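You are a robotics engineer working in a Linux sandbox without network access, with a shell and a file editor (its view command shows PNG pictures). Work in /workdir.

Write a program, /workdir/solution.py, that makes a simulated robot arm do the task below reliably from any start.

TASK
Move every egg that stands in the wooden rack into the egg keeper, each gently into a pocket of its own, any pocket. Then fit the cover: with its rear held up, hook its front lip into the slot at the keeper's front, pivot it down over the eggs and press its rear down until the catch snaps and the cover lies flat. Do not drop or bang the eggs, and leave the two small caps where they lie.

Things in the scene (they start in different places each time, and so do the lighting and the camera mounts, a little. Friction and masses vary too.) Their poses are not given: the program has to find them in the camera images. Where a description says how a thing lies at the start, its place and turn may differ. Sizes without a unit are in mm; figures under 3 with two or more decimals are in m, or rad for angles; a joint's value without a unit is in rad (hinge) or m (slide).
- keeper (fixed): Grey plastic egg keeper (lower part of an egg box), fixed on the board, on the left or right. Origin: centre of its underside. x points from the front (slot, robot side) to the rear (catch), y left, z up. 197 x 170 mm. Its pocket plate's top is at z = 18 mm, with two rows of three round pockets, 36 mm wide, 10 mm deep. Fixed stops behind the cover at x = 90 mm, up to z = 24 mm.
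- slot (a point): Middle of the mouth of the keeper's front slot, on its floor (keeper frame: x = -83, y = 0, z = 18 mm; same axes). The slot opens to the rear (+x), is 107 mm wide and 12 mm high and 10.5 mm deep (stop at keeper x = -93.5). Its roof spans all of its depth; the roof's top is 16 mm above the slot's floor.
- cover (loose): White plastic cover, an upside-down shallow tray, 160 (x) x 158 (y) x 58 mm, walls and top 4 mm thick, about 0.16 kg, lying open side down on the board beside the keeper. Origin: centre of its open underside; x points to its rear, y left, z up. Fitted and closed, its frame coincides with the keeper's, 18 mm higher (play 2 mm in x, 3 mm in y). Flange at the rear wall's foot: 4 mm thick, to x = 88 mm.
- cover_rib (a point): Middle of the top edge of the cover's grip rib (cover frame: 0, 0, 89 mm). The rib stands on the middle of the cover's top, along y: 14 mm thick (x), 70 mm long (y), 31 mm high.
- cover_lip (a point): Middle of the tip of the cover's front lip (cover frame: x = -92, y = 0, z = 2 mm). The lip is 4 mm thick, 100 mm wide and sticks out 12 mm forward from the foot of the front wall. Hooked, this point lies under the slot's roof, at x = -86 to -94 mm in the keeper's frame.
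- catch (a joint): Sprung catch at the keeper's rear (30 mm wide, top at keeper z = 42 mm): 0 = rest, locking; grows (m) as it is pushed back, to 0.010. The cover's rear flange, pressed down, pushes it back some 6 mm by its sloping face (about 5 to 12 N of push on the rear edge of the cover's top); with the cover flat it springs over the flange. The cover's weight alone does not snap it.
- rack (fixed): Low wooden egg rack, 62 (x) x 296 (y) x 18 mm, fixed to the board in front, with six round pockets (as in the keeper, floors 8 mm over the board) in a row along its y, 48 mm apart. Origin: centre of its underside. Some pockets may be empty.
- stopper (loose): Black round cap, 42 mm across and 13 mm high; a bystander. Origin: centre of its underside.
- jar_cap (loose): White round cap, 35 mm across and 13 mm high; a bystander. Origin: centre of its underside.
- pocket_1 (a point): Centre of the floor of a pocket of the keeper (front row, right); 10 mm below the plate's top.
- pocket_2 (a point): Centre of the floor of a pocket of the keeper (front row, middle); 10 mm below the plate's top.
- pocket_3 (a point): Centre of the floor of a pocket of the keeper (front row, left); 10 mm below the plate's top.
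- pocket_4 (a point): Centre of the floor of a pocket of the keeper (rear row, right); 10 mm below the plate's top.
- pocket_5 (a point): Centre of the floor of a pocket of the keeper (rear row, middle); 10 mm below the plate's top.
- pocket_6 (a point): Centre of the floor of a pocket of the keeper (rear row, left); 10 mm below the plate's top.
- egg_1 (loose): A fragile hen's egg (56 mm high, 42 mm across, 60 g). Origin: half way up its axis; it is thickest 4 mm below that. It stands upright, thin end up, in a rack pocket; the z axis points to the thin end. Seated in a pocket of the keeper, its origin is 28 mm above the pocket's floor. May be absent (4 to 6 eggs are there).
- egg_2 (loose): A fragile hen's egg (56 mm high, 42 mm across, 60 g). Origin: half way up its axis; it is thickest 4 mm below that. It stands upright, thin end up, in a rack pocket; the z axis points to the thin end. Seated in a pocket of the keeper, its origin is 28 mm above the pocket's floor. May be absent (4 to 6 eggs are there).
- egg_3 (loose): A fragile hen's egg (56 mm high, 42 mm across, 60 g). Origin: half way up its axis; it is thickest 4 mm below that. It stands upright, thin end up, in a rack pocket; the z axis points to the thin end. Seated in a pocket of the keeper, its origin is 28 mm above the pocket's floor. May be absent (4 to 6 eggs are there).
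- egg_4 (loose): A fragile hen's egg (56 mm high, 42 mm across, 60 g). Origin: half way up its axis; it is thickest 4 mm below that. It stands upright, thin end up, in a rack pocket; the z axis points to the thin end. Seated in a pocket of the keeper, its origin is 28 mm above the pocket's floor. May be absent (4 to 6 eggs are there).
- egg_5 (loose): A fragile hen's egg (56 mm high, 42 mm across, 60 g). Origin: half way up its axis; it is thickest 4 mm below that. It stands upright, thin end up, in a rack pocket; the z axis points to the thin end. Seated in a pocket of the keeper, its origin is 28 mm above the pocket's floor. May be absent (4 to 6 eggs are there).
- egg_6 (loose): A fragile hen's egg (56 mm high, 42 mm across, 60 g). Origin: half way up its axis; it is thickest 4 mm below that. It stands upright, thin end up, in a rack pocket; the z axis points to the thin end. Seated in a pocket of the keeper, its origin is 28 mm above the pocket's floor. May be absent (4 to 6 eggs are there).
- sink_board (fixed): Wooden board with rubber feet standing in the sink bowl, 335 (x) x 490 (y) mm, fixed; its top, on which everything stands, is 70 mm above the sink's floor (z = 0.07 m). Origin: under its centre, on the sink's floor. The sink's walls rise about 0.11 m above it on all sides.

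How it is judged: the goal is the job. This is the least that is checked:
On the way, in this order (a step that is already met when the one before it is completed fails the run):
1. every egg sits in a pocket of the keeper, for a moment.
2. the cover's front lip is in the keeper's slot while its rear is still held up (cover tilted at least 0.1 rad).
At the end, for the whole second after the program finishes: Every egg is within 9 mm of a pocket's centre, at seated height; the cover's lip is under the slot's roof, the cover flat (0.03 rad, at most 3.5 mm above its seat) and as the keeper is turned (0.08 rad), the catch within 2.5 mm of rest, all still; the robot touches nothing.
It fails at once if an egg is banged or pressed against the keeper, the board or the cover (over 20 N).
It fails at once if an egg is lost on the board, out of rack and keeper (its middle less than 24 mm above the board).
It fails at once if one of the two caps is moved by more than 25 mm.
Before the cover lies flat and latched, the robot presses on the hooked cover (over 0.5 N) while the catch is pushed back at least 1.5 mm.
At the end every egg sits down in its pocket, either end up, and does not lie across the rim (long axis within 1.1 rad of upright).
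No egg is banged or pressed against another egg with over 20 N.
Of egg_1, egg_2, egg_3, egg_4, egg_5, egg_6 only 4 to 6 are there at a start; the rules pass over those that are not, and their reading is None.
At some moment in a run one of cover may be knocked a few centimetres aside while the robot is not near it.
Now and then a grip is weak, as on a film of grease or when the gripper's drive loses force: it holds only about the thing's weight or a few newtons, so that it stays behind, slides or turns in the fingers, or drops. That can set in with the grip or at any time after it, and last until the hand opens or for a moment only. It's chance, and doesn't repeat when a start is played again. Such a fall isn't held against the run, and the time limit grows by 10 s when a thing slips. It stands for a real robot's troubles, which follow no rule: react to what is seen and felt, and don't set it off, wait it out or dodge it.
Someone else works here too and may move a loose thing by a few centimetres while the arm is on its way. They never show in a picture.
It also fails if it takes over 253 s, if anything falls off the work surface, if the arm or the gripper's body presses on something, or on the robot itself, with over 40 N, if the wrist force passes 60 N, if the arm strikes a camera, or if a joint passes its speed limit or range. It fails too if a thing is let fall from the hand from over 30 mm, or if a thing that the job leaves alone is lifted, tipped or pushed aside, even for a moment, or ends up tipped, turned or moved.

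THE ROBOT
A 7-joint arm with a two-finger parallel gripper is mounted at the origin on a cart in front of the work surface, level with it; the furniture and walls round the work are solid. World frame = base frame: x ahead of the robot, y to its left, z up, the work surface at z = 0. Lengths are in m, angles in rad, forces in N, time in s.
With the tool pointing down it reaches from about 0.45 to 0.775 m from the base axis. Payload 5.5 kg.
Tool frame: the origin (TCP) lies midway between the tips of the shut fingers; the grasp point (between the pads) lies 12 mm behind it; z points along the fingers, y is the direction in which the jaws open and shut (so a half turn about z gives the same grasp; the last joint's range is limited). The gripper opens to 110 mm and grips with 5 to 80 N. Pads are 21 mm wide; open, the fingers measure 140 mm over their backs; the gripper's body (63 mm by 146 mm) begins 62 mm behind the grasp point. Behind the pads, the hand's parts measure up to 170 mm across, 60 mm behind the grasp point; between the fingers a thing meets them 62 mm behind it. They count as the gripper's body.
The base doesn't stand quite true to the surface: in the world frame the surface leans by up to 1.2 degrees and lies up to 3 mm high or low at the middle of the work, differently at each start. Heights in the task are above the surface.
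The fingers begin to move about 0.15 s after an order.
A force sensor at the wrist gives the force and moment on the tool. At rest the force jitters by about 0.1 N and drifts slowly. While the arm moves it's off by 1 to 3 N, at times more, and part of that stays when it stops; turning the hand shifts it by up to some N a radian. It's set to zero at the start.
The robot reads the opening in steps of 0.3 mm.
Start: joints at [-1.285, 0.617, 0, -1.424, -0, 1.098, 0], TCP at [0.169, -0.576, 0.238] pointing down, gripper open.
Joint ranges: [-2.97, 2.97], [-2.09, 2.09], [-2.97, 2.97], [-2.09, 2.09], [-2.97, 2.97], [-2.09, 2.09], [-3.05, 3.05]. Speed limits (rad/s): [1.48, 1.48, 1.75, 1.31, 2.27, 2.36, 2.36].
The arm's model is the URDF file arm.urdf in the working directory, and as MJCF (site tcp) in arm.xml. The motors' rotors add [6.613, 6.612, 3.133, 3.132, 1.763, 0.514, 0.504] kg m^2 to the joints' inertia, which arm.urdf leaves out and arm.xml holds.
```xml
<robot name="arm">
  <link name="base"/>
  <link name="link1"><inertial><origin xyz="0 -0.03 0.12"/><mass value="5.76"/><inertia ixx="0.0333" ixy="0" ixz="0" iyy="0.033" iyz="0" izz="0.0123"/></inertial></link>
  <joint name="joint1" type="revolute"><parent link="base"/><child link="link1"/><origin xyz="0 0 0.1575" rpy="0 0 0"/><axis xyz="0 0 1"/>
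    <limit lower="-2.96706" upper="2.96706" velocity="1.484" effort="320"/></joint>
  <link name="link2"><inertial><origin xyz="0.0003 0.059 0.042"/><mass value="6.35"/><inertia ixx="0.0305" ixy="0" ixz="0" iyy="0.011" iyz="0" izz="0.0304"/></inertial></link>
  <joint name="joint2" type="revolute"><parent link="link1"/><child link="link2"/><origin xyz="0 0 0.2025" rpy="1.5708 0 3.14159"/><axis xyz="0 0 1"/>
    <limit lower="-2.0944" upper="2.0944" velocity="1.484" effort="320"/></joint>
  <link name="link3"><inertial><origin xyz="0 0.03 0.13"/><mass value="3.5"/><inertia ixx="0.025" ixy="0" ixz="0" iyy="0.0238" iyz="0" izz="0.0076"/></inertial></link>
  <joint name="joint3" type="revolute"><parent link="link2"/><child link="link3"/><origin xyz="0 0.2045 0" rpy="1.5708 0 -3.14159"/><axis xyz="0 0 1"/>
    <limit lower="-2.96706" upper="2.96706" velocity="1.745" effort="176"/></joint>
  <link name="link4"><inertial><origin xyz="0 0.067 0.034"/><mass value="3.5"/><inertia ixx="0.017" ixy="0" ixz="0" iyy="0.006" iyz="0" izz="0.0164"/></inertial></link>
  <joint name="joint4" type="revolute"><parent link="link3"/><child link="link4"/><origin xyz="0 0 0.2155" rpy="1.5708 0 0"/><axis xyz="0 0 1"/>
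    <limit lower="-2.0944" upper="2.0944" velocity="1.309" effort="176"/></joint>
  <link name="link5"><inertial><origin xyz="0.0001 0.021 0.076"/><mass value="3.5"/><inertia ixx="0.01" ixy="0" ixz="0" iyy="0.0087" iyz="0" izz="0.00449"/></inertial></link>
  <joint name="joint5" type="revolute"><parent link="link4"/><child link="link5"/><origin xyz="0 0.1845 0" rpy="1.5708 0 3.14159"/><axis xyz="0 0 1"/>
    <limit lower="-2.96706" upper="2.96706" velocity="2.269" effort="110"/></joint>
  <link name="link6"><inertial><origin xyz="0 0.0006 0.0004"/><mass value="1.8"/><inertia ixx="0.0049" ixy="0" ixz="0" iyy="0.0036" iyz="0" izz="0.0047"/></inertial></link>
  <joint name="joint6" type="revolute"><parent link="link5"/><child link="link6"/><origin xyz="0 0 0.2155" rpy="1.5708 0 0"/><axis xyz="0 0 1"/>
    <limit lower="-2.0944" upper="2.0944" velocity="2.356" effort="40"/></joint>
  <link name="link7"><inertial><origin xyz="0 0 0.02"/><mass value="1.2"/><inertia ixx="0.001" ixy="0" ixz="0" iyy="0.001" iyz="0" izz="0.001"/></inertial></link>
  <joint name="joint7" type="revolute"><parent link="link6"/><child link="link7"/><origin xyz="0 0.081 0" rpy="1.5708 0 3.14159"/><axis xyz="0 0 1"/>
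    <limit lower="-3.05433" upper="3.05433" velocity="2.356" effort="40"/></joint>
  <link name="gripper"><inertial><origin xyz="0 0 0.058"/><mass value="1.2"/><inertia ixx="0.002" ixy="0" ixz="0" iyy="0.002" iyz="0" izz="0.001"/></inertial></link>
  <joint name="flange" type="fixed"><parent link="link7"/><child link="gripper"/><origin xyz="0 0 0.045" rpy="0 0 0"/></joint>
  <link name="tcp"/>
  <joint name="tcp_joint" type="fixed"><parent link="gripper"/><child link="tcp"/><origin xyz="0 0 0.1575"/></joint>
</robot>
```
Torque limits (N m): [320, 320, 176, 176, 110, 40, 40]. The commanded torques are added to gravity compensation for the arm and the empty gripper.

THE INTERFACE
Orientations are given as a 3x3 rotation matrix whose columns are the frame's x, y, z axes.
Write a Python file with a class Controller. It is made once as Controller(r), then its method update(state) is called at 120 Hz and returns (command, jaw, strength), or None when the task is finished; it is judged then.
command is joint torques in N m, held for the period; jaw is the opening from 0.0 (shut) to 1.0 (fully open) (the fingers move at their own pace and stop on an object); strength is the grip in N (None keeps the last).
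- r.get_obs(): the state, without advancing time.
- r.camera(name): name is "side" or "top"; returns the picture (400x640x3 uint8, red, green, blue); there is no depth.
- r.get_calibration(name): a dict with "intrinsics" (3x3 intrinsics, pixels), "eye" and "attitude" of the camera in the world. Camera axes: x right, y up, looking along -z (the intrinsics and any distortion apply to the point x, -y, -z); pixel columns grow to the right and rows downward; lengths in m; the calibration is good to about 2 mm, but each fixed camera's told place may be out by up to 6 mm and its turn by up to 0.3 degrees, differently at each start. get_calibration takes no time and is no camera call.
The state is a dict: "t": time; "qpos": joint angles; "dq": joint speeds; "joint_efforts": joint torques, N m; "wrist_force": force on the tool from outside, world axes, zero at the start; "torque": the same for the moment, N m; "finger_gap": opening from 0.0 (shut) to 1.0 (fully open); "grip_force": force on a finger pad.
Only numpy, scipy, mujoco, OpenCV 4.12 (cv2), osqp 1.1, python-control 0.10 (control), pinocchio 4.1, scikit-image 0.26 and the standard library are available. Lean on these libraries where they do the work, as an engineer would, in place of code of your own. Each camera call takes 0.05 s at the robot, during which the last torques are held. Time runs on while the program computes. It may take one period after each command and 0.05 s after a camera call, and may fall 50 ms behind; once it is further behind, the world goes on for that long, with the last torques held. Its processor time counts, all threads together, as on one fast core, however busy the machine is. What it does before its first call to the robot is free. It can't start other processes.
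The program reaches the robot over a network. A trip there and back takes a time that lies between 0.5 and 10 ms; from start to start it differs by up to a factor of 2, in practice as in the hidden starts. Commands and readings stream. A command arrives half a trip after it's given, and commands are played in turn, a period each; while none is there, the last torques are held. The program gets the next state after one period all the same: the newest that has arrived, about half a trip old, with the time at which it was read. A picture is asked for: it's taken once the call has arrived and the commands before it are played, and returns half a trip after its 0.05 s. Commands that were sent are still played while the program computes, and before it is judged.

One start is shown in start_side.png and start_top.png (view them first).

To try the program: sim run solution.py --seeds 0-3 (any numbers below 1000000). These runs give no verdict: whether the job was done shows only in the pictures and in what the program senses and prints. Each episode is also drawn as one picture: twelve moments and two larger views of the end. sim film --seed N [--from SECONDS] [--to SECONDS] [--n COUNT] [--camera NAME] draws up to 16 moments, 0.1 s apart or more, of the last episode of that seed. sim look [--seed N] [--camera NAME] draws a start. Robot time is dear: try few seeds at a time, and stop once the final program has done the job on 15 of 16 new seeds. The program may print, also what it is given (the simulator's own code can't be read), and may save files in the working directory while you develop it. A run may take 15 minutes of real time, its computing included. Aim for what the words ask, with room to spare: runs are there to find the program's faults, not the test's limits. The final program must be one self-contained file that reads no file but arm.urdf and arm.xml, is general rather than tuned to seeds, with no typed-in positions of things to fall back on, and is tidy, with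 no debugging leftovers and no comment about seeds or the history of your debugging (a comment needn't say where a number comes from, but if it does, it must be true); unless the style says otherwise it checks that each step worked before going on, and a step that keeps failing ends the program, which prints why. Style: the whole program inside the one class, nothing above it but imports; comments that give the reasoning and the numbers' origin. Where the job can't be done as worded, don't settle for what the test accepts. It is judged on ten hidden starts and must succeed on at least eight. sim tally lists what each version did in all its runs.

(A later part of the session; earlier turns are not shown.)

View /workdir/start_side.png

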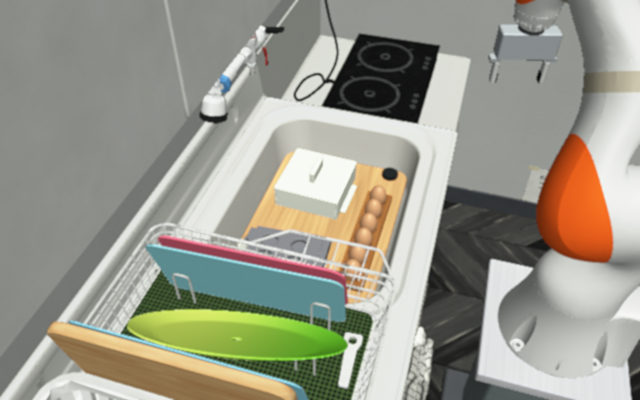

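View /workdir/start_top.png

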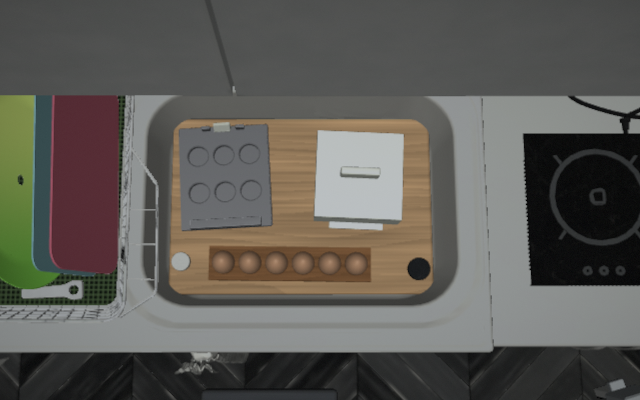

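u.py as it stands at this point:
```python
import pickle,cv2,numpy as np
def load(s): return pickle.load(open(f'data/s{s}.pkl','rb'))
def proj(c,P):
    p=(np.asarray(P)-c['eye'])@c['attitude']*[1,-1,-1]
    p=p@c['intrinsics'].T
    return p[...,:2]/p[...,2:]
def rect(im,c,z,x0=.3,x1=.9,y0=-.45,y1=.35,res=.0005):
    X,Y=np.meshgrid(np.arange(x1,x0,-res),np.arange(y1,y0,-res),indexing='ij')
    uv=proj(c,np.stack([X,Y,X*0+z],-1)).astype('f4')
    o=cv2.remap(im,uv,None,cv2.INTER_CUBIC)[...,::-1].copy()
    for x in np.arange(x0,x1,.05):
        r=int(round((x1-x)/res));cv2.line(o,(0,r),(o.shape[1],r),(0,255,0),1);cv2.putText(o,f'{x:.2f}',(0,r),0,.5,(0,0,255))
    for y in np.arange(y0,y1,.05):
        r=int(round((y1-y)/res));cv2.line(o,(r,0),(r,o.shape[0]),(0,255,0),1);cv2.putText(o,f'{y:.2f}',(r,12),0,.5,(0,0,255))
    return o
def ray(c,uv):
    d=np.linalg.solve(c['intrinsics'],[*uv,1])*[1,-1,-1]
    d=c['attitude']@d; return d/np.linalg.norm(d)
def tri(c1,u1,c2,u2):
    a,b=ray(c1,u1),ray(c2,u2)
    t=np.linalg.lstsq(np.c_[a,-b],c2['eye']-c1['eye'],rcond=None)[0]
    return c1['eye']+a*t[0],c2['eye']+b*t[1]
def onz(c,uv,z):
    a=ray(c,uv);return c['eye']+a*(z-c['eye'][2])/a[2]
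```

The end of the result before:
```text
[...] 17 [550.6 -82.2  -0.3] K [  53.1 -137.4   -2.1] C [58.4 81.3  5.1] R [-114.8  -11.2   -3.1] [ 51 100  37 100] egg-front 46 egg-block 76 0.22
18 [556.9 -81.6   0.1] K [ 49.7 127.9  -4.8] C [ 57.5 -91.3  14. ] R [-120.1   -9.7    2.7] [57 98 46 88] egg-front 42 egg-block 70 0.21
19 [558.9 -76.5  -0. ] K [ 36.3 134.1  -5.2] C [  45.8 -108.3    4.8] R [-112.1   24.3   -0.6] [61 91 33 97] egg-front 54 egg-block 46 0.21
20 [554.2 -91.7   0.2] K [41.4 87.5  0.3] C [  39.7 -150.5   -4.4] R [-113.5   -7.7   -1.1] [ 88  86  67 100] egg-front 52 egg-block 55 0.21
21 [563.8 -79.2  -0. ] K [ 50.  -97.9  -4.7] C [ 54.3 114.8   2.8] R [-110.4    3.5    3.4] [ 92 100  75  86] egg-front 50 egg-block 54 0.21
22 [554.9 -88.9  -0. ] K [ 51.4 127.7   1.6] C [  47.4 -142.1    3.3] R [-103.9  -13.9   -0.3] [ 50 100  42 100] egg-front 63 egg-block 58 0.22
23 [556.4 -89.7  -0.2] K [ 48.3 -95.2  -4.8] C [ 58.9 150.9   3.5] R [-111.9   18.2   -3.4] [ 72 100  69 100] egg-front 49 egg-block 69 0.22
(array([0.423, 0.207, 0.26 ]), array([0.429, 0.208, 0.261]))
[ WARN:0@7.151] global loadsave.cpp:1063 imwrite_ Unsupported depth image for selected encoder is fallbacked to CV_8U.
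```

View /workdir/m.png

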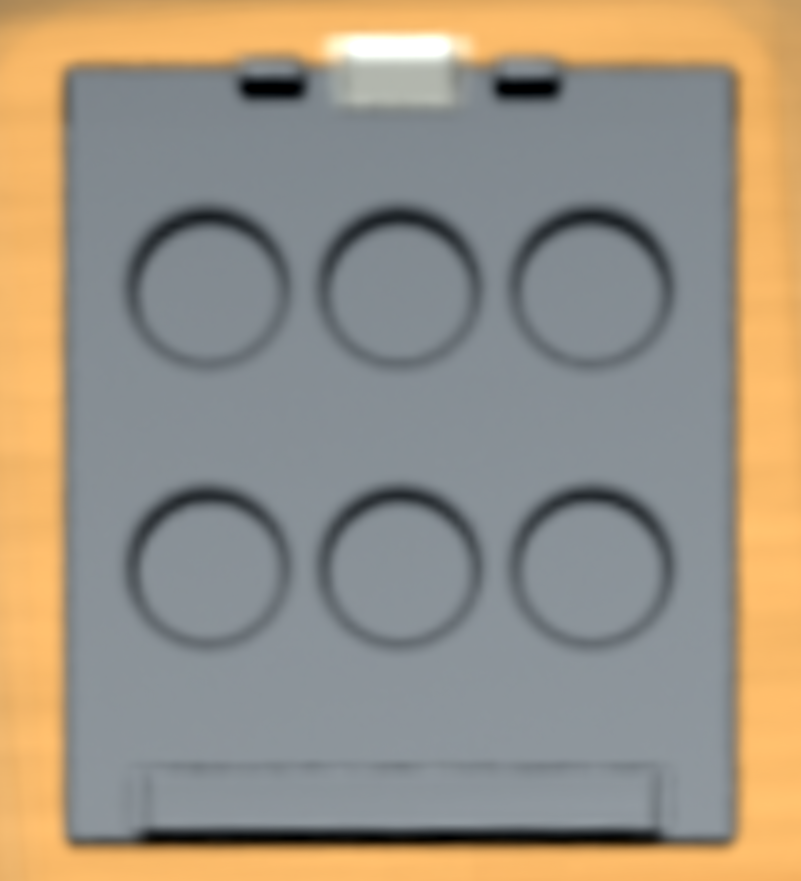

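```bash
cd /workdir; cat > solution.py <<'E'
import cv2
import mujoco
import numpy as np
from scipy import ndimage


class Controller:
    DT = 1 / 120
    STROKE = 0.110
    FINGER = 0.015
    PLATE = 0.018
    EGG_WAIST = 0.032
    EGG_RADIUS = 0.021
    SLOT_MOUTH = -0.083
    COVER_TOP = 0.058
    COVER_HALF = (0.080, 0.079)
    KEEPER_HALF = (0.096, 0.084)
    KEEPER_OUTLINE_X = -0.0012
    POCKET_ROWS = (0.039, -0.031)
    PITCH = 0.048
    RIB_GRIP = 0.064
    TRAVEL = 0.150
    X, Y, Z = np.eye(3)

    class Failure(Exception):
        pass

    def __init__(self, r):
        self.model = mujoco.MjModel.from_xml_path("arm.xml")
        self.model.opt.gravity[:] = 0
        self.data = mujoco.MjData(self.model)
        self.r = r
        self.calibration = r.get_calibration("top")
        self.set_frame(np.eye(3), np.array([0, 0, 0.07]))
        self.q_ref = np.array(r.get_obs()["qpos"])
        self.q_last, self.v_last = self.q_ref.copy(), np.zeros(7)
        self.integral = np.zeros(7)
        self.force = np.zeros(3)
        self.opening, self.strength = self.STROKE, 20.0
        self.plan = self.job()

    def update(self, state):
        self.state = state
        self.tcp = self.pose(state["qpos"])[0]
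        self.gap = state["finger_gap"] * self.STROKE
        self.force = self.force + 0.4 * (state["wrist_force"] @ self.axes - self.force)
        try:
            next(self.plan)
        except StopIteration:
            return None
        except self.Failure as why:
            print(f"Giving up at {state['t']:.1f} s: {why}")
            return None
        return self.servo(state), self.opening / self.STROKE, self.strength

    def say(self, text):
        print(f"{self.state['t']:6.1f} s  {text}")

    # ------------------------------------------------------------------ arm

    def set_frame(self, axes, origin):
        self.axes, self.origin = axes, origin
        self.eye = (self.calibration["eye"] - origin) @ axes
        self.view = axes.T @ self.calibration["attitude"]

    def pose(self, q):
        self.data.qpos[:] = q
        mujoco.mj_kinematics(self.model, self.data)
        return ((self.data.site_xpos[0] - self.origin) @ self.axes,
                self.axes.T @ self.data.site_xmat[0].reshape(3, 3))

    def aim(self, p, R):
        free = [0, 1, 3, 4, 5, 6]
        q, J = self.q_ref.copy(), np.zeros((6, 7))
        for _ in range(2):
            p0, R0 = self.pose(q)
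            mujoco.mj_comPos(self.model, self.data)
            mujoco.mj_jacSite(self.model, self.data, J[:3], J[3:], 0)
            error = np.r_[self.axes @ (p - p0), self.axes @ cv2.Rodrigues(R @ R0.T)[0].ravel()]
            q[free] += np.linalg.solve(J[:, free], error)
        self.q_ref = q

    def servo(self, state):
        v = (self.q_ref - self.q_last) / self.DT
        a = np.clip((v - self.v_last) / self.DT, -8, 8)
        self.q_last, self.v_last = self.q_ref.copy(), v
        error = self.q_ref - state["qpos"]
        self.integral = np.clip(self.integral + 1200 * error * self.DT, -6, 6)
        self.data.qpos[:], self.data.qvel[:] = state["qpos"], v
        self.data.qacc[:] = a + 400 * error + 32 * (v - state["dq"]) + self.integral
        mujoco.mj_inverse(self.model, self.data)
        return self.data.qfrc_inverse.copy()

    @staticmethod
    def turn(vector):
        return cv2.Rodrigues(np.asarray(vector, float))[0]

    def hand(self, yaw, forward=0.0, right=0.0):
        down = np.array([[0.0, 1, 0], [1, 0, 0], [0, 0, -1]])
        return (self.turn(yaw * self.Z) @ self.turn(forward * self.Y)
                @ self.turn(right * self.X) @ down)

    def wait(self, seconds):
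        for _ in range(round(seconds / self.DT)):
            yield

    def ramp(self, seconds):
        u = np.linspace(0, 1, int(seconds / self.DT) + 2)[1:]
        return u ** 3 * (10 - 15 * u + 6 * u * u)

    def move(self, p, R=None, speed=0.28, limit=12.0, via=None, stop=None):
        p0, R0 = self.pose(self.q_ref)
        spin = np.zeros(3) if R is None else cv2.Rodrigues(R @ R0.T)[0].ravel()
        via = (p0 + p) / 2 if via is None else via
        length = np.linalg.norm(via - p0) + np.linalg.norm(p - via)
        seconds = max(length / speed, 2.4 * length ** 0.5, 1.4 * np.linalg.norm(spin), 0.25)
        tare = self.force
        for u in self.ramp(seconds):
            self.aim((1 - u) ** 2 * p0 + 2 * u * (1 - u) * via + u * u * p, self.turn(u * spin) @ R0)
            yield
            if np.linalg.norm(self.force - tare) > limit or (stop and stop()):
                return False
        return True

    def go(self, p, R=None, **options):
        if not (yield from self.move(p, R, **options)):
            raise self.Failure("the hand met something where the way should be free")

    def shift(self, step, speed=0.28):
        yield from self.move(self.pose(self.q_ref)[0] + step, speed=speed, limit=np.inf)

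    def rise(self, height):
        yield from self.shift(max(height - self.pose(self.q_ref)[0][2], 0) * self.Z)

    def feel(self, direction, distance, speed=0.010, limit=3.0, give=0.0):
        yield from self.wait(0.1)
        p, R = self.pose(self.q_ref)
        tare, done, v = self.force, 0.0, 0.0
        while done < distance:
            v = min(v + 0.15 * self.DT, speed, (0.3 * (distance - done)) ** 0.5 + 0.002)
            done += v * self.DT
            push = self.force - tare
            across = push - (push @ direction) * direction
            p = p + (v * direction + give * (across - np.clip(across, -0.5, 0.5))) * self.DT
            self.aim(p, R)
            yield
            if -push @ direction > limit or np.linalg.norm(across) > 2 * limit + 2:
                return self.tcp
        return None

    def jaws(self, opening, strength=20.0):
        self.opening, self.strength = opening, strength
        yield from self.wait(0.25)
        for _ in range(20):
            before = self.gap
            yield from self.wait(0.1)
            if abs(self.gap - before) < 0.0002:
                break

    def park(self):
        yield from self.rise(self.TRAVEL)
        yield from self.go(np.array([0.33, -0.36, 0.18]), self.hand(0))

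    # --------------------------------------------------------------- vision

    def picture(self):
        yield from self.wait(0.15)
        return self.r.camera("top").astype(np.float32)

    def sample(self, channel, points):
        uv = ((points - self.eye) @ self.view * [1, -1, -1]) @ self.calibration["intrinsics"].T
        uv = (uv[..., :2] / uv[..., 2:]).astype(np.float32)
        return cv2.remap(channel, uv, None, cv2.INTER_LINEAR, borderMode=cv2.BORDER_REPLICATE)

    @staticmethod
    def at(place, x, y, z):
        c, s = np.cos(place[2]), np.sin(place[2])
        return np.stack(np.broadcast_arrays(place[0] + c * x - s * y, place[1] + s * x + c * y, z), -1)

    def within(self, place, p):
        return self.at((0, 0, -place[2]), p[..., 0] - place[0], p[..., 1] - place[1], p[..., 2])

    @staticmethod
    def grid(half_x, half_y, step):
        nx, ny = round(half_x / step), round(half_y / step)
        return np.mgrid[-nx:nx + 1, -ny:ny + 1] * step

    def edges(self, channel, points, normals, reach):
        s = np.arange(-reach, reach + 1e-6, 0.0005)
        drop = -np.diff(self.sample(channel, points[:, None] + s[:, None] * normals[:, None]), axis=1)
        weight = np.maximum(drop - 0.5 * drop.max(1, keepdims=True), 0) + 1e-9
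        return weight @ (s[1:] - 0.00025) / weight.sum(1), drop.max(1)

    @staticmethod
    def robust_step(A, offsets, contrast):
        trust = np.clip(contrast / max(np.median(contrast), 1e-6), 0, 1) ** 2
        step = np.zeros(A.shape[1])
        for _ in range(5):
            w = np.sqrt(trust / (1 + ((offsets - A @ step) / 0.001) ** 2))
            step = np.linalg.lstsq(A * w[:, None], offsets * w, rcond=None)[0]
        return step, np.mean((abs(offsets - A @ step) < 0.0015) & (trust > 0.1))

    def search_box(self, channel, half, z, yaws):
        gx, gy = self.grid(0.215, 0.295, 0.003)
        view = self.sample(channel, self.at((*self.board[:2], 0), gx, gy, z))
        cells = self.at((0, 0, 0), *self.grid(half[0] + 0.036, half[1] + 0.036, 0.003), 0)
        best, place = -np.inf, None
        for yaw in yaws:
            out = (abs(self.within((0, 0, yaw), cells)[..., :2]) - half).max(-1)
            inner, outer = (out < 0) & (out > -0.010), (out > 0) & (out < 0.008)
            score = cv2.filter2D(view, -1, (inner / inner.sum() - outer / outer.sum()).astype(np.float32))
            i = np.unravel_index(score.argmax(), score.shape)
            if score[i] > best:
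                best, place = score[i], np.array([self.board[0] + gx[i], self.board[1] + gy[i], yaw])
            yield
        return place

    def fit_box(self, channel, place, half, z_far, z_near):
        u = np.linspace(-0.85, 0.85, 24)
        one = np.ones_like(u)
        xy = np.r_[np.c_[one, u], np.c_[-one, u], np.c_[u, one], np.c_[u, -one]] * half
        outward = np.repeat([[1, 0], [-1, 0], [0, 1], [0, -1]], len(u), 0)
        for reach in (0.007, 0.004, 0.003, 0.003):
            n = self.at((0, 0, place[2]), *outward.T, 0.0)
            p = self.at(place, *xy.T, z_far)
            p[((self.eye - p) * n).sum(1) > 0, 2] = z_near
            A = np.c_[n[:, :2], np.cross(p - [*place[:2], 0], n)[:, 2]]
            step, agreement = self.robust_step(A, *self.edges(channel, p, n, reach))
            place = place + step
        return place, agreement

    def fit_egg(self, channel, p):
        angle = np.linspace(0, 2 * np.pi, 40, endpoint=False)
        n = np.c_[np.cos(angle), np.sin(angle), 0 * angle]
        for reach in (0.007, 0.005, 0.003):
            step, _ = self.robust_step(n[:, :2], *self.edges(channel, p + self.EGG_RADIUS * n, n, reach))
            p = p + [*step, 0]
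        return p

    def disc(self, channel, p, radius):
        gx, gy = self.grid(radius, radius, 0.002)
        values = self.sample(channel, self.at((*p[:2], 0), gx, gy, p[2]))
        return np.median(values[np.hypot(gx, gy) <= radius], axis=0)

    def find_cover(self, image):
        blue = image[..., 2].copy()
        place = yield from self.search_box(blue, self.COVER_HALF, self.COVER_TOP, np.arange(-0.72, 0.73, 0.06))
        return self.fit_box(blue, place, self.COVER_HALF, self.COVER_TOP, self.COVER_TOP)

    def find_fixtures(self, image):
        r, g, b = cv2.split(image)
        wood = ((r - b) / (r + g + b + 1) > 0.08) & (g > b)
        labels = ndimage.label(ndimage.binary_opening(wood))[0]
        pixels = np.argwhere(labels == np.bincount(labels[labels > 0]).argmax())[:, ::-1]
        rays = np.c_[pixels, np.ones(len(pixels))] @ np.linalg.inv(self.calibration["intrinsics"]).T
        rays = rays * [1, -1, -1] @ self.view.T
        xy = self.eye[:2] - rays[:, :2] * self.eye[2] / rays[:, 2:]
        self.board = np.r_[(xy.min(0) + xy.max(0)) / 2, 0]
        self.board, _ = self.fit_box(r - b, self.board, (0.1675, 0.245), 0.0, 0.0)
        cover, _ = yield from self.find_cover(image)
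        white = self.disc(b, self.at(cover, 0.045, 0, self.COVER_TOP), 0.02)
        grey = (~wood & (b < 0.85 * white)).astype(np.float32)
        place = yield from self.search_box(grey, self.KEEPER_HALF, self.PLATE, np.arange(-0.24, 0.25, 0.04))
        place, keeper_fit = self.fit_box(b - r, place, self.KEEPER_HALF, self.PLATE, 0.0)
        self.keeper = np.r_[self.at(place, -self.KEEPER_OUTLINE_X, 0, 0)[:2], place[2]]
        redness = np.clip((r - g) / (r + g + 1), 0.1, 0.3)
        place = yield from self.search_box(redness, (0.031, 0.148), self.PLATE, np.arange(-0.16, 0.17, 0.02))
        self.rack, rack_fit = self.fit_box(-g, place, (0.031, 0.148), self.PLATE, 0.0)
        if min(keeper_fit, rack_fit) < 0.5:
            raise self.Failure("the keeper or the rack cannot be made out in the picture")

    def pockets(self):
        side = np.sign(self.keeper[1] - self.board[1])
        return [self.at(self.keeper, x, side * k * self.PITCH, self.EGG_WAIST)
                for k in (-1, 0, 1) for x in self.POCKET_ROWS]

    def find_eggs(self, image):
        r, g, b = cv2.split(image)
        pale = b / (r + 1)
        rim = self.at(self.rack, np.array([[-0.025], [0.025]]), np.arange(-2, 3) * self.PITCH, self.PLATE)
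        wood = np.median(self.sample(pale, rim))
        racked = []
        for k in np.arange(6) - 2.5:
            p = self.at(self.rack, 0, k * self.PITCH, self.EGG_WAIST)
            if self.disc(pale, p, 0.012) > wood + 0.06:
                racked.append(self.fit_egg(pale, p))
        warm = (r - b) / (r + b + 1)
        seated = {i: self.fit_egg(warm, p) for i, p in enumerate(self.pockets())
                  if self.disc(warm, p, 0.012) > 0.15}
        return racked, seated

    # ---------------------------------------------------------- calibration

    def touch(self, direction, distance, what):
        p = yield from self.feel(direction, distance)
        if p is None:
            raise self.Failure(f"{what} is not where the picture shows it")
        yield from self.shift(-0.004 * direction)
        return p

    def calibrate(self, image):
        R = self.hand(self.keeper[2])
        ahead, left = self.turn(self.keeper[2] * self.Z).T[:2]
        middle = np.mean(self.POCKET_ROWS)
        self.opening = 0.0
        yield from self.rise(0.2)
        yield from self.go(self.at(self.keeper, middle, 0, self.TRAVEL), R)
        yield from self.go(self.at(self.keeper, middle, 0, self.PLATE + 0.012))
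        touches = [(yield from self.touch(-self.Z, 0.024, "the keeper's plate"))]
        top = touches[0][2]
        yield from self.go(self.at(self.keeper, self.SLOT_MOUTH + self.FINGER + 0.015, 0, top + 0.006))
        p = yield from self.touch(-ahead, 0.032, "the slot's roof")
        self.keeper[:2] += ahead[:2] * (self.within(self.keeper, p)[0] - self.FINGER - self.SLOT_MOUTH)
        touches.append((yield from self.touch(-self.Z, 0.012, "the keeper's plate")))
        inward = -np.sign(self.keeper[1] - self.board[1])
        yield from self.go(self.at(self.keeper, -0.060, 0.072 * inward, top + 0.006))
        touches.append((yield from self.touch(-self.Z, 0.012, "the keeper's plate")))
        yield from self.go(self.at(self.keeper, middle, 0.072 * inward, top + 0.006))
        touches.append((yield from self.touch(-self.Z, 0.012, "the keeper's plate")))
        yield from self.go(self.at(self.keeper, middle, 0, top + 0.006))
        yield from self.jaws(np.ptp(self.POCKET_ROWS) - self.FINGER)
        for y in (0, 0.008, -0.008, 0.015, -0.015):
            yield from self.go(self.at(self.keeper, middle, y, top + 0.003))
            if (yield from self.feel(-self.Z, 0.008)) is None:
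                break
            yield from self.shift(0.003 * self.Z)
        else:
            raise self.Failure("the fingers do not find the keeper's middle pockets")
        walls = [(yield from self.touch(s * left, 0.018, "a pocket's wall")) for s in (1, -1)]
        self.keeper[:2] += left[:2] * self.within(self.keeper, np.mean(walls, 0))[1]
        yield from self.probe_more(top, walls)
        centre = np.mean(touches, 0)
        normal = np.linalg.svd(touches - centre)[2][2]
        normal *= np.sign(normal[2])
        axes = self.turn(np.cross(self.Z, normal))
        felt = self.keeper
        self.set_frame(axes, self.origin + centre - axes @ [*centre[:2], self.PLATE])
        yield from self.rise(self.TRAVEL)
        yield from self.find_fixtures(image)
        error = np.r_[felt[:2] - self.keeper[:2], 0]
        self.eye, self.keeper, self.rack, self.board = (
            v + error for v in (self.eye, self.keeper, self.rack, self.board))
        self.say(f"calibrated: camera off by {np.round(error[:2] * 1e3, 1)} mm, "
                 f"board leans {np.degrees(np.arccos(normal[2])):.2f} deg")

    def probe_more(self, top, walls):
        yield

    # ----------------------------------------------------------------- eggs

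    def pick_egg(self, egg):
        x, y, _ = self.within(self.keeper, egg)
        tight = x > -0.0975 - 0.044 and abs(y) < 0.080
        R = self.hand(self.keeper[2] if tight else self.rack[2], forward=0.0 if tight else 0.14)
        grip = egg + R[:, 2] * (-0.004 if tight else 0.005)
        self.opening = 0.052
        yield from self.go(np.r_[grip[:2], self.TRAVEL], R)
        yield from self.go(grip + 0.040 * self.Z)
        if (yield from self.feel(-self.Z, 0.040, speed=0.03, limit=4.0)) is not None:
            self.say("the fingers met something on the way down to the egg")
            return None
        yield from self.jaws(0.0, 12.0)
        if not 0.038 < self.gap < 0.048:
            self.say("no egg between the fingers")
            yield from self.jaws(0.052)
            return None
        return (egg - self.pose(self.q_ref)[0]) @ R

    def place_egg(self, held, pocket):
        width = self.gap
        lost = lambda: self.gap < width - 0.004
        lean = max(pocket[1] - self.board[1] - 0.157, 0) / 0.183
        R = self.hand(self.keeper[2], right=lean)
        seat = pocket - R @ held
        high = self.pose(self.q_ref)[0] + 0.064 * self.Z
        above = np.r_[seat[:2], high[2]]
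        if not ((yield from self.move(high, stop=lost))
                and (yield from self.move(above, R, via=np.array([high[0], above[1], high[2]]), stop=lost))
                and (yield from self.move(seat + 0.014 * self.Z, limit=6.0, stop=lost))):
            self.say("the egg slipped" if lost() else "the egg met something on its way")
            return
        p = yield from self.feel(-self.Z, 0.017, limit=2.0, give=0.004)
        self.say(f"placed {None if p is None else np.round((p - seat) * 1e3, 1)} gap {width * 1e3:.1f} {self.gap * 1e3:.1f}")
        yield from self.jaws(self.gap + 0.008)

    def move_eggs(self):
        total = None
        for _ in range(14):
            yield from self.park()
            racked, seated = self.find_eggs((yield from self.picture()))
            self.say(f"{[np.round(self.within(self.rack, e)[:2] * 1e3, 1).tolist() for e in racked]} "
                     f"{[np.round((e - self.pockets()[i])[:2] * 1e3, 1).tolist() for i, e in seated.items()]}")
            total = total or len(racked)
            if len(racked) + len(seated) < total:
                raise self.Failure("an egg is missing")
            if not racked:
                return
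            pocket = next(p for i, p in enumerate(self.pockets()) if i not in seated)
            egg = min(racked, key=lambda e: abs(e[1] - self.keeper[1]))
            held = yield from self.pick_egg(egg)
            if held is not None:
                yield from self.place_egg(held, pocket)
        raise self.Failure("the eggs could not all be moved")

    # ---------------------------------------------------------------- cover

    def swing_elbow(self, angle):
        p, R = self.pose(self.q_ref)
        start = self.q_ref[2]
        for u in self.ramp(0.3 + 2.0 * abs(angle - start)):
            self.q_ref[2] = start + u * (angle - start)
            self.aim(p, R)
            yield

    def pick_cover(self, place):
        self.opening = 0.044
        side = np.sign(place[1] - self.eye[1])
        yield from self.go(self.at(place, 0, 0, self.TRAVEL), self.hand(place[2]))
        yield from self.swing_elbow(0.45 * side)
        yield from self.go(self.at(place, 0, 0, self.RIB_GRIP + 0.030))
        if (yield from self.feel(-self.Z, 0.030, speed=0.03, limit=4.0)) is not None:
            self.say("the fingers met something on the way down to the rib")
            return None
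        yield from self.jaws(0.0, 45.0)
        if abs(self.gap - 0.014) > 0.002:
            self.say("the rib is not between the fingers")
            return None
        image = yield from self.picture()
        edge = self.at(place, np.linspace(-0.07, 0, 15), -side * self.COVER_HALF[1], self.COVER_TOP)
        n = np.tile(self.at((0, 0, place[2]), 0, -side, 0), (len(edge), 1))
        offsets, contrast = self.edges(image[..., 2].copy(), edge, n, 0.008)
        offset = np.median(offsets)
        self.say(f"edge {np.round(offsets * 1e3, 1)} {np.round(contrast)}")
        if np.mean((abs(offsets - offset) < 0.001) & (contrast > 4)) < 0.6 or abs(offset) > 0.005:
            self.say("the cover has been moved")
            return None
        return np.array([0.092, side * offset, self.RIB_GRIP])

    def cover_pose(self, held, x, z, tilt):
        R = self.turn(self.keeper[2] * self.Z) @ self.turn(-tilt * self.Y)
        return self.at(self.keeper, x, 0, self.PLATE + z) + R @ held, self.hand(self.keeper[2], forward=-tilt)

    def hook_cover(self, held):
        lost = lambda: self.gap < 0.011
        tilt, entry, home = 0.25, -0.079, -0.090
        ahead = self.turn(self.keeper[2] * self.Z)[:, 0]
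        if not (yield from self.move(self.pose(self.q_ref)[0] + 0.085 * self.Z, stop=lost)):
            return False
        yield from self.swing_elbow(0.0)
        if not ((yield from self.move(*self.cover_pose(held, entry, 0.066, tilt), speed=0.15, stop=lost))):
            return False
        p = yield from self.feel(-self.Z, 0.058, speed=0.03, limit=4.0)
        if p is None:
            p = yield from self.feel(-self.Z, 0.013, limit=2.5)
        floor = None if p is None else p[2] - self.cover_pose(held, entry, 0, tilt)[0][2]
        self.say(f"lip floor {floor}")
        if floor is None or abs(floor) > 0.004:
            return False
        yield from self.shift(0.002 * self.Z)
        p = yield from self.feel(-ahead, 0.016, limit=2.5)
        x = entry + (self.tcp - self.cover_pose(held, entry, floor, tilt)[0]) @ ahead
        self.say(f"lip x {x} {p is not None}")
        if p is None or x > -0.088:
            return False
        yield from self.move(*self.cover_pose(held, x + 0.0008, floor + 0.001, tilt), limit=np.inf)
        tare = self.force
        for u in self.ramp(2.5):
            angle = tilt + u * (0.06 - tilt)
            self.aim(*self.cover_pose(held, x + 0.0008, floor + 0.001, angle))
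            yield
            if self.force[2] - tare[2] > 3.0:
                break
        self.say(f"pivot to {angle:.3f} {np.round(self.force - tare, 1)}")
        return True

    def press_cover(self):
        R = self.hand(self.keeper[2], forward=-0.15)
        flat = self.PLATE + self.COVER_TOP + self.FINGER * np.sin(0.15)
        yield from self.rise(self.TRAVEL - 0.01)
        self.opening = 0.0
        yield from self.go(self.at(self.keeper, 0.076, 0, self.TRAVEL - 0.01), R)
        yield from self.go(self.at(self.keeper, 0.076, 0, flat + 0.028))
        p = yield from self.feel(-self.Z, 0.032, limit=22.0)
        self.say(f"pressed {None if p is None else (p[2] - flat) * 1e3}")
        yield from self.shift(0.008 * self.Z)
        p = yield from self.feel(-self.Z, 0.012, limit=2.0)
        self.say(f"check {None if p is None else (p[2] - flat) * 1e3}")
        return p is not None and abs(p[2] - flat) < 0.002

    def fit_cover(self):
        for _ in range(4):
            place, agreement = yield from self.find_cover((yield from self.picture()))
            held = yield from self.pick_cover(place)
            if held is not None:
                if not (yield from self.hook_cover(held)):
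                    raise self.Failure("hook")
                yield from self.jaws(0.036)
                if (yield from self.press_cover()):
                    yield from self.park()
                    return
                raise self.Failure("press")
            yield from self.jaws(0.044)
            yield from self.rise(self.TRAVEL)
            yield from self.swing_elbow(0.0)
            yield from self.park()

    def job(self):
        image = yield from self.picture()
        yield from self.find_fixtures(image)
        yield from self.calibrate(image)
        yield from self.move_eggs()
        yield from self.fit_cover()
        self.say("done")
E
cat > devtail.txt <<'E'


import pickle as _pk, os as _os
class Controller(Controller):
    def __init__(self, r):
        super().__init__(r)
        self._tag = "%08d" % (abs(self.calibration["eye"][0]) * 1e8)
        print("tag", self._tag)
        self._f = open(f"logs/{self._tag}.pkl", "wb"); self._rows = []
        _pk.dump(("cal", self.calibration), self._f)
    def picture(self):
        im = yield from super().picture()
        _pk.dump(("im", self.state["t"], im.astype(np.uint8), {k: np.copy(getattr(self, k)) for k in ("eye", "view", "keeper", "rack", "board") if hasattr(self, k)}), self._f)
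        return im
    def update(self, s):
        out = super().update(s)
        self._rows.append(np.r_[s["t"], self.tcp, self.pose(self.q_ref)[0], s["wrist_force"], self.gap, s["grip_force"], s["torque"], s["qpos"], self.opening])
        if len(self._rows) >= 30 or out is None:
            _pk.dump(("rows", np.array(self._rows)), self._f); self._f.flush(); self._rows = []
        return out
E
cat > probe.txt <<'E'
    def probe_more(self, top, walls):
        ahead, left = self.turn(self.keeper[2] * self.Z).T[:2]
        print("walls", [np.round(self.within(self.keeper, w) * 1e3, 1) for w in walls], self.gap)
        yield from self.go(self.at(self.keeper, np.mean(self.POCKET_ROWS), 0, top - 0.005))
        for s in (1, -1):
            p = yield from self.touch(s * ahead, 0.018, "x")
            print("xwall", np.round(self.within(self.keeper, p) * 1e3, 1), self.gap)
E
cat > lg.py <<'E'
import pickle,numpy as np,cv2
def load(tag):
    f=open(f'logs/{tag}.pkl','rb');R=[];I=[];cal=None
    while 1:
        try:x=pickle.load(f)
        except Exception:break
        if x[0]=='rows':R.append(x[1])
        elif x[0]=='im':I.append(x[1:])
        else:cal=x[1]
    return np.vstack(R),I,cal
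def plot(tag,t0,t1,out='m.png'):
    R=load(tag)[0];R=R[(R[:,0]>=t0)&(R[:,0]<=t1)]
    P=[('tcp z mm',R[:,3:4]*1e3),('err mm',(R[:,1:4]-R[:,4:7])*1e3),('F',R[:,7:10]),('gap',R[:,10:11]*1e3),('grip',R[:,11:12])]
    W,H=1600,200;im=np.full((H*len(P),W,3),255,np.uint8)
    for k,(n,Y) in enumerate(P):
        lo,hi=Y.min(),Y.max()+1e-6
        for t in np.arange(np.ceil(t0),t1,max(1,round((t1-t0)/25))):
            x=int((t-t0)/(t1-t0)*W);cv2.line(im,(x,k*H),(x,k*H+H),(225,)*3);cv2.putText(im,'%d'%t,(x,k*H+H-3),0,.4,(0,0,0))
        for j in range(Y.shape[1]):
            cv2.polylines(im,[np.c_[(R[:,0]-t0)/(t1-t0)*W,k*H+H-15-(Y[:,j]-lo)/(hi-lo)*(H-30)].astype(np.int32)],False,[(0,0,255),(0,160,0),(255,0,0)][j])
        cv2.putText(im,f'{n} {lo:.1f}..{hi:.1f}',(5,k*H+14),0,.5,(0,0,0))
    cv2.imwrite(out,im)
E
mkdir -p logs
cat > t2.py <<'E'
from u import *; from solution import *
np.set_printoptions(precision=1,suppress=True,linewidth=200)
def run(g):
    try:
        while 1: next(g)
    except StopIteration as e: return e.value
def mk(c):
    class R:
        def get_calibration(s,n): return c
        def get_obs(s): return dict(qpos=np.zeros(7))
    return Controller(R())
if __name__=='__main__':
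  for s in range(24):
    im,c=load(s)['top']; v=mk(c); im=im.astype('f4'); run(v.find_fixtures(im))
    r,se=v.find_eggs(im)
    print(s,v.keeper*[1e3,1e3,57.3],run(v.find_cover(im))[1],len(se),[np.round((v.within(v.rack,e)[:2]*1e3+[24,0])%48-24,1).tolist() for e in r])
E
python t2.py
```

```text
Traceback (most recent call last):
  File "/workdir/t2.py", line 1, in <module>
    from u import *; from solution import *
                     ^^^^^^^^^^^^^^^^^^^^^^
  File "/workdir/solution.py", line 329
    walls = [(yield from self.touch(s * left, 0.018, "a pocket's wall")) for s in (1, -1)]
              ^^^^^^^^^^^^^^^^^^^^^^^^^^^^^^^^^^^^^^^^^^^^^^^^^^^^^^^^^
SyntaxError: 'yield' inside list comprehension
```

```bash
cd /workdir; python - <<'E'
s=open('solution.py').read()
s=s.replace('''        walls = [(yield from self.touch(s * left, 0.018, "a pocket's wall")) for s in (1, -1)]
''','''        walls = [(yield from self.touch(left, 0.018, "a pocket's wall")),
                 (yield from self.touch(-left, 0.018, "a pocket's wall"))]
''')
open('solution.py','w').write(s)
E
python t2.py
```

```text
0 [ 609.6 -224.1   -5.8] 1.0 0 [[0.2, -0.6], [0.1, -0.3], [0.0, -0.3], [-0.1, 0.1], [-0.0, 0.2], [0.2, 0.6]]
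1 [587.2   8.2   5.1] 0.9791666666666666 0 [[0.6, -0.1], [0.5, -0.1], [0.4, -0.1], [0.4, -0.1], [0.4, 0.1], [0.4, 0.2]]
2 [ 595.6 -223.1   -4.8] 1.0 0 [[-0.1, -0.1], [-0.0, 0.0], [0.1, 0.2], [0.4, 0.5], [0.3, 0.7]]
3 [593.3  18.6   1. ] 1.0 0 [[-0.2, 0.1], [-0.3, -0.0], [-0.3, -0.2], [-0.2, -0.3]]
4 [ 596.5 -209.1   -5. ] 1.0 0 [[0.3, 0.1], [0.3, 0.3], [0.4, 0.2], [0.4, 0.3], [0.6, 0.5]]
5 [590.4  10.   -2.8] 1.0 0 [[0.1, -0.3], [0.1, -0.5], [0.2, -0.9], [0.2, -0.5]]
6 [ 601.5 -174.    -1.2] 1.0 0 [[0.3, -0.2], [0.3, 0.1], [0.3, 0.4], [0.4, 0.6], [0.6, 0.9]]
7 [602.5  54.1  -2.9] 1.0 0 [[-0.1, -0.6], [-0.1, -0.5], [-0.1, -0.4], [-0.1, -0.3], [0.1, -0.1]]
8 [ 589.9 -156.3    3.3] 1.0 0 [[0.4, -0.5], [0.5, -0.1], [0.7, 0.2], [0.4, 0.6], [0.5, 0.6], [0.9, 0.6]]
9 [615.4  48.8   3. ] 1.0 0 [[0.8, -0.3], [0.9, 0.0], [0.8, 0.4], [0.7, 0.9]]
10 [ 602.5 -223.8   -4.1] 1.0 0 [[0.4, -0.6], [0.3, -0.5], [0.3, -0.4], [0.4, -0.3], [0.3, -0.1], [0.2, 0.1]]
11 [ 572.5 -175.2   -5.3] 1.0 0 [[0.3, 0.8], [0.3, 0.7], [0.4, 0.4], [0.3, 0.4]]
12 [591.6  28.3  -3.8] 1.0 0 [[-0.0, -0.1], [-0.1, 0.0], [-0.1, 0.2], [-0.1, 0.3], [-0.2, 0.2]]
13 [597.1  64.8  -2.8] 1.0 0 [[0.3, -0.3], [0.3, 0.1], [0.3, 0.2], [0.3, 0.6]]
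14 [589.4  26.3   4.4] 1.0 0 [[-0.1, -0.1], [-0.1, 0.0], [-0.1, 0.2], [-0.1, 0.1], [-0.1, 0.3], [-0.2, 0.4]]
15 [ 590.8 -219.7   -5.2] 1.0 0 [[0.3, -0.4], [0.3, -0.3], [0.2, -0.4], [0.3, -0.3]]
16 [589.   24.3  -1.8] 1.0 0 [[0.6, -0.1], [0.5, -0.0], [0.5, 0.5], [0.5, 0.4], [0.8, 0.6], [0.7, 0.9]]
17 [ 602.3 -220.    -1.8] 1.0 0 []
18 [605.4  47.2  -4.8] 1.0 0 [[-0.5, 0.8], [-0.3, 0.7], [-0.5, 0.4], [-0.4, -0.1], [-0.4, -0.1], [-0.4, -0.3]]
19 [594.3  57.6  -4.9] 1.0 0 [[-0.1, 0.0], [-0.1, -0.3], [-0.0, -0.3], [0.0, -0.3], [-0.2, -0.2]]
20 [594.9  -4.2   0.4] 1.0 0 [[-0.7, -0.8], [-0.6, -0.4], [-0.5, -0.0], [-0.4, 0.2], [-0.3, 0.2]]
21 [ 613.1 -177.    -4.7] 1.0 0 [[0.4, -0.4], [0.4, 0.0], [0.5, 0.8], [0.7, 1.1]]
22 [605.1  39.1   1.7] 1.0 0 [[0.5, -0.1], [0.5, 0.2], [0.3, 0.2], [0.4, 0.4], [0.3, 0.7]]
23 [ 604.1 -184.8   -4.8] 1.0 0 [[0.1, 0.5], [-0.0, 0.8], [-0.0, 0.7], [-0.1, 0.9], [-0.2, 1.0], [-0.2, 1.2]]
```

```bash
cd /workdir; python -c "
from t2 import *
for s in range(24):
  im,c=load(s)['top']; v=mk(c); im=im.astype('f4'); run(v.find_fixtures(im))
  r,g,b=cv2.split(im);pale=b/(r+1)
  rim = v.at(v.rack, np.array([[-0.025], [0.025]]), np.arange(-2, 3) * .048, .018)
  print(s,v.rack*1e3,100*np.median(v.sample(pale,rim)),np.array([100*v.disc(pale,v.at(v.rack,0,k*.048,.032),.012) for k in np.arange(6)-2.5]),np.array([v.disc(b,v.at(v.rack,0,k*.048,.032),.012) for k in np.arange(6)-2.5])/np.median(v.sample(b,rim)))
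"
```

```text
0 [456.4 -68.5  37.6] 48.323734 [62.9 62.9 62.9 62.9 62.8 62.8] [1.5 1.5 1.5 1.5 1.5 1.4]
1 [431.6 -97.2 -21.3] 45.903778 [59.6 59.5 59.6 59.6 59.6 59.5] [1.6 1.6 1.6 1.6 1.6 1.6]
2 [446.7 -84.8  -9.2] 47.708805 [61.7 61.7 47.7 61.7 61.7 61.6] [1.5 1.5 1.  1.4 1.4 1.4]
3 [ 441.9 -109.    -5.9] 48.574944 [63.4 48.7 63.4 63.3 63.3 48.2] [1.5 1.1 1.5 1.5 1.5 1. ]
4 [433.8 -60.9 -11.9] 48.718685 [61.9 61.9 61.8 61.9 48.6 61.8] [1.6 1.6 1.6 1.6 1.  1.6]
5 [448.6 -98.4 -13. ] 47.716743 [60.2 47.6 60.3 60.3 60.3 47.7] [2. 1. 2. 2. 2. 1.]
6 [441.3 -69.1 -54.7] 53.71651 [53.1 65.8 65.7 66.  66.2 66.3] [1.1 1.5 1.5 1.5 1.5 1.5]
7 [ 450.7 -101.4  -25.7] 46.167503 [62.5 46.6 62.5 62.5 62.4 62.5] [2.2 1.1 2.2 2.2 2.2 2.2]
8 [437.8 -71.9 -37.5] 49.040184 [57.7 57.8 57.8 57.7 57.8 57.7] [1.6 1.6 1.6 1.6 1.6 1.6]
9 [455.  -96.8 -60.8] 46.431576 [63.  63.  46.6 63.  46.8 63. ] [1.9 1.9 1.  1.9 1.1 1.8]
10 [443.6 -65.5   6.2] 50.661552 [62.8 62.7 62.8 63.  63.1 63.1] [1.3 1.3 1.3 1.3 1.3 1.3]
11 [425.7 -59.2  20.3] 47.314274 [62.6 62.6 47.3 62.5 47.4 62.4] [1.6 1.5 1.1 1.5 1.1 1.4]
12 [ 442.3 -111.7  -50.1] 46.88733 [63.3 63.3 63.3 63.2 63.3 47.1] [1.7 1.7 1.7 1.7 1.7 1. ]
13 [454.7 -95.  -50.7] 50.631897 [50.7 64.9 50.8 64.7 64.7 64.8] [1.  1.6 1.  1.6 1.6 1.6]
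14 [432.1 -86.3  21.8] 47.313683 [61.6 61.6 61.6 61.6 61.6 61.6] [1.7 1.7 1.7 1.7 1.7 1.7]
15 [436.7 -94.9   5.5] 53.66329 [64.5 64.2 52.6 64.  52.5 64.4] [1.7 1.7 1.  1.7 1.1 1.7]
16 [434.  -95.  -40.8] 48.21403 [62.8 62.8 62.8 62.8 62.8 62.8] [1.6 1.6 1.6 1.6 1.6 1.6]
17 [435.8 -93.5 -53.7] 54.274605 [59.3 53.3 59.1 59.3 59.5 59.5] [1.5 1.1 1.5 1.5 1.5 1.6]
18 [436.8 -91.3  47.4] 46.982635 [61.6 61.6 61.5 61.6 61.6 61.6] [1.5 1.5 1.5 1.5 1.5 1.5]
19 [446.8 -52.2 -10. ] 50.57796 [49.7 63.4 63.3 63.3 63.4 63.6] [1.  1.5 1.5 1.5 1.4 1.5]
20 [440.7 -99.4 -18.5] 47.50796 [64.7 62.8 62.5 62.6 62.7 47.2] [1.5 1.6 1.6 1.7 1.8 0.9]
21 [453.5 -75.7  59. ] 50.608063 [49.2 63.6 63.7 51.3 64.3 64.5] [0.9 1.5 1.5 1.  1.5 1.5]
22 [ 451.  -102.8   -5.3] 47.335495 [47.4 61.2 61.2 61.2 61.2 61.2] [1.  1.8 1.8 1.8 1.8 1.8]
23 [444.6 -71.5 -58.8] 46.024643 [60.2 60.2 60.2 60.2 60.2 60.2] [1.8 1.7 1.7 1.6 1.5 1.5]
```

```bash
cd /workdir; python - <<'E'
s=open('solution.py').read()
s=s.replace('''        wood = np.median(self.sample(pale, rim))
''','''        wood, wood_blue = np.median(self.sample(pale, rim)), np.median(self.sample(b, rim))
''')
s=s.replace('''            if self.disc(pale, p, 0.012) > wood + 0.06:
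''','''            if (self.disc(pale, p, 0.012) - wood) / 0.13 + (self.disc(b, p, 0.012) / wood_blue - 1) / 0.6 > 0.75:
''')
open('solution.py','w').write(s)
E
python t2.py | sed -n '16,18p'; cat solution.py devtail.txt probe.txt > dev.py; sim run dev.py --seeds 0
```

```text
15 [ 590.8 -219.7   -5.2] 1.0 0 [[0.3, -0.4], [0.3, -0.3], [0.2, -0.4], [0.3, -0.3]]
16 [589.   24.3  -1.8] 1.0 0 [[0.6, -0.1], [0.5, -0.0], [0.5, 0.5], [0.5, 0.4], [0.8, 0.6], [0.7, 0.9]]
17 [ 602.3 -220.    -1.8] 1.0 0 [[0.6, -0.4], [0.3, -0.6], [0.4, -0.4], [0.3, -0.2], [0.3, -0.1]]
seed 0: ran (127.69 s)
  peaks (forces smoothed over 0.04 s; joint_speed as a share of its limit): {'wrist_N': 21.8, 'joint_speed': 0.98}; upsets: ['cover knocked at 43.5 s']
  printed:
    tag 32358548
    walls [array([ 4. ,  6.3, 14.2]), array([ 3.9, -6.3, 14.1])] 0.054980090497737555
    xwall [13.2  0.1 14. ] 0.054980090497737555
    xwall [-3.4 -0.1 14.2] 0.054980090497737555
      22.1 s  calibrated: camera off by [-3.7 -0.3] mm, board leans 0.62 deg
      23.8 s  [[0.4, -122.2], [0.9, -73.9], [-1.0, -22.2], [-1.8, 23.2], [-0.4, 70.4], [2.1, 121.1]] []
      30.7 s  placed [ 0.2 -0.2  7.2] gap 40.8 40.8
      33.5 s  [[0.9, -74.0], [-1.0, -22.3], [-1.7, 23.2], [-0.5, 70.4], [2.1, 121.1]] [[-1.3, -1.2]]
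      41.1 s  placed [ 0.  -0.1 -0.3] gap 40.8 40.8
      43.9 s  [[-1.0, -22.2], [-1.8, 23.1], [-0.4, 70.4], [2.1, 121.2]] [[-1.3, -1.1], [-0.6, -2.3]]
      52.0 s  placed [ 0.1  0.  -0.5] gap 41.4 41.4
      54.9 s  [[-1.8, 23.2], [-0.4, 70.4], [2.1, 121.1]] [[-1.2, -1.1], [-0.6, -2.3], [0.3, 0.5]]
      62.3 s  placed [ 0.3 -0.1  6.7] gap 41.4 41.4
      65.0 s  [[-0.4, 70.5], [2.1, 121.2]] [[-1.2, -1.1], [-0.6, -2.3], [0.3, 0.5], [-1.7, -1.1]]
      72.6 s  placed [-0.   0.2  8.9] gap 41.1 41.1
      75.4 s  [[2.1, 121.2]] [[-1.3, -1.1], [-0.6, -2.3], [0.3, 0.5], [-1.6, -1.2], [-0.6, -0.3]]
      83.6 s  placed [0.  0.1 3.5] gap 40.8 40.8
      86.2 s  [] [[-1.3, -1.1], [-0.6, -2.3], [0.2, 0.5], [-1.7, -1.3], [-0.6, -0.3], [-0.1, 0.9]]
      91.9 s  edge [ 5.5 -3.5 -7.7  3.8  3.2 -1.   1.6  4.4  5.8  3.5 -0.1 -2.1 -1.   0.7
     -4.1] [1. 0. 1. 0. 1. 1. 0. 1. 1. 1. 1. 1. 1. 0. 1.]
      91.9 s  the cover has been moved
     102.0 s  edge [ 5.4  2.2 -5.   7.4  3.8  1.6  0.1 -1.1  6.1  3.7  1.1 -1.1 -2.4 -5.7
     -0.5] [1. 0. 1. 1. 1. 0. 1. 1. 1. 1. 1. 1. 1. 1. 1.]
     102.0 s  the cover has been moved
     112.0 s  edge [ 2.1 -0.1  3.2  5.9  3.7  4.9 -4.4 -0.2  6.5  3.8  2.8 -0.3 -4.  -1.1
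     -2.2] [0. 0. 0. 1. 1. 1. 1. 1. 1. 1. 1. 1. 1. 0. 0.]
     112.0 s  the cover has been moved
     122.0 s  edge [ 1.8 -2.3  0.8  1.5 -3.4  0.8  0.2  2.   7.   3.7  2.4 -2.2 -1.1 -5.2
      2.2] [0. 0. 0. 0. 1. 0. 0. 1. 2. 1. 1. 1. 1. 1. 1.]
     122.0 s  the cover has been moved
     126.4 s  done
seed 0 drawn, picture: /workdir/pics/film_28_0.png
1 run
```

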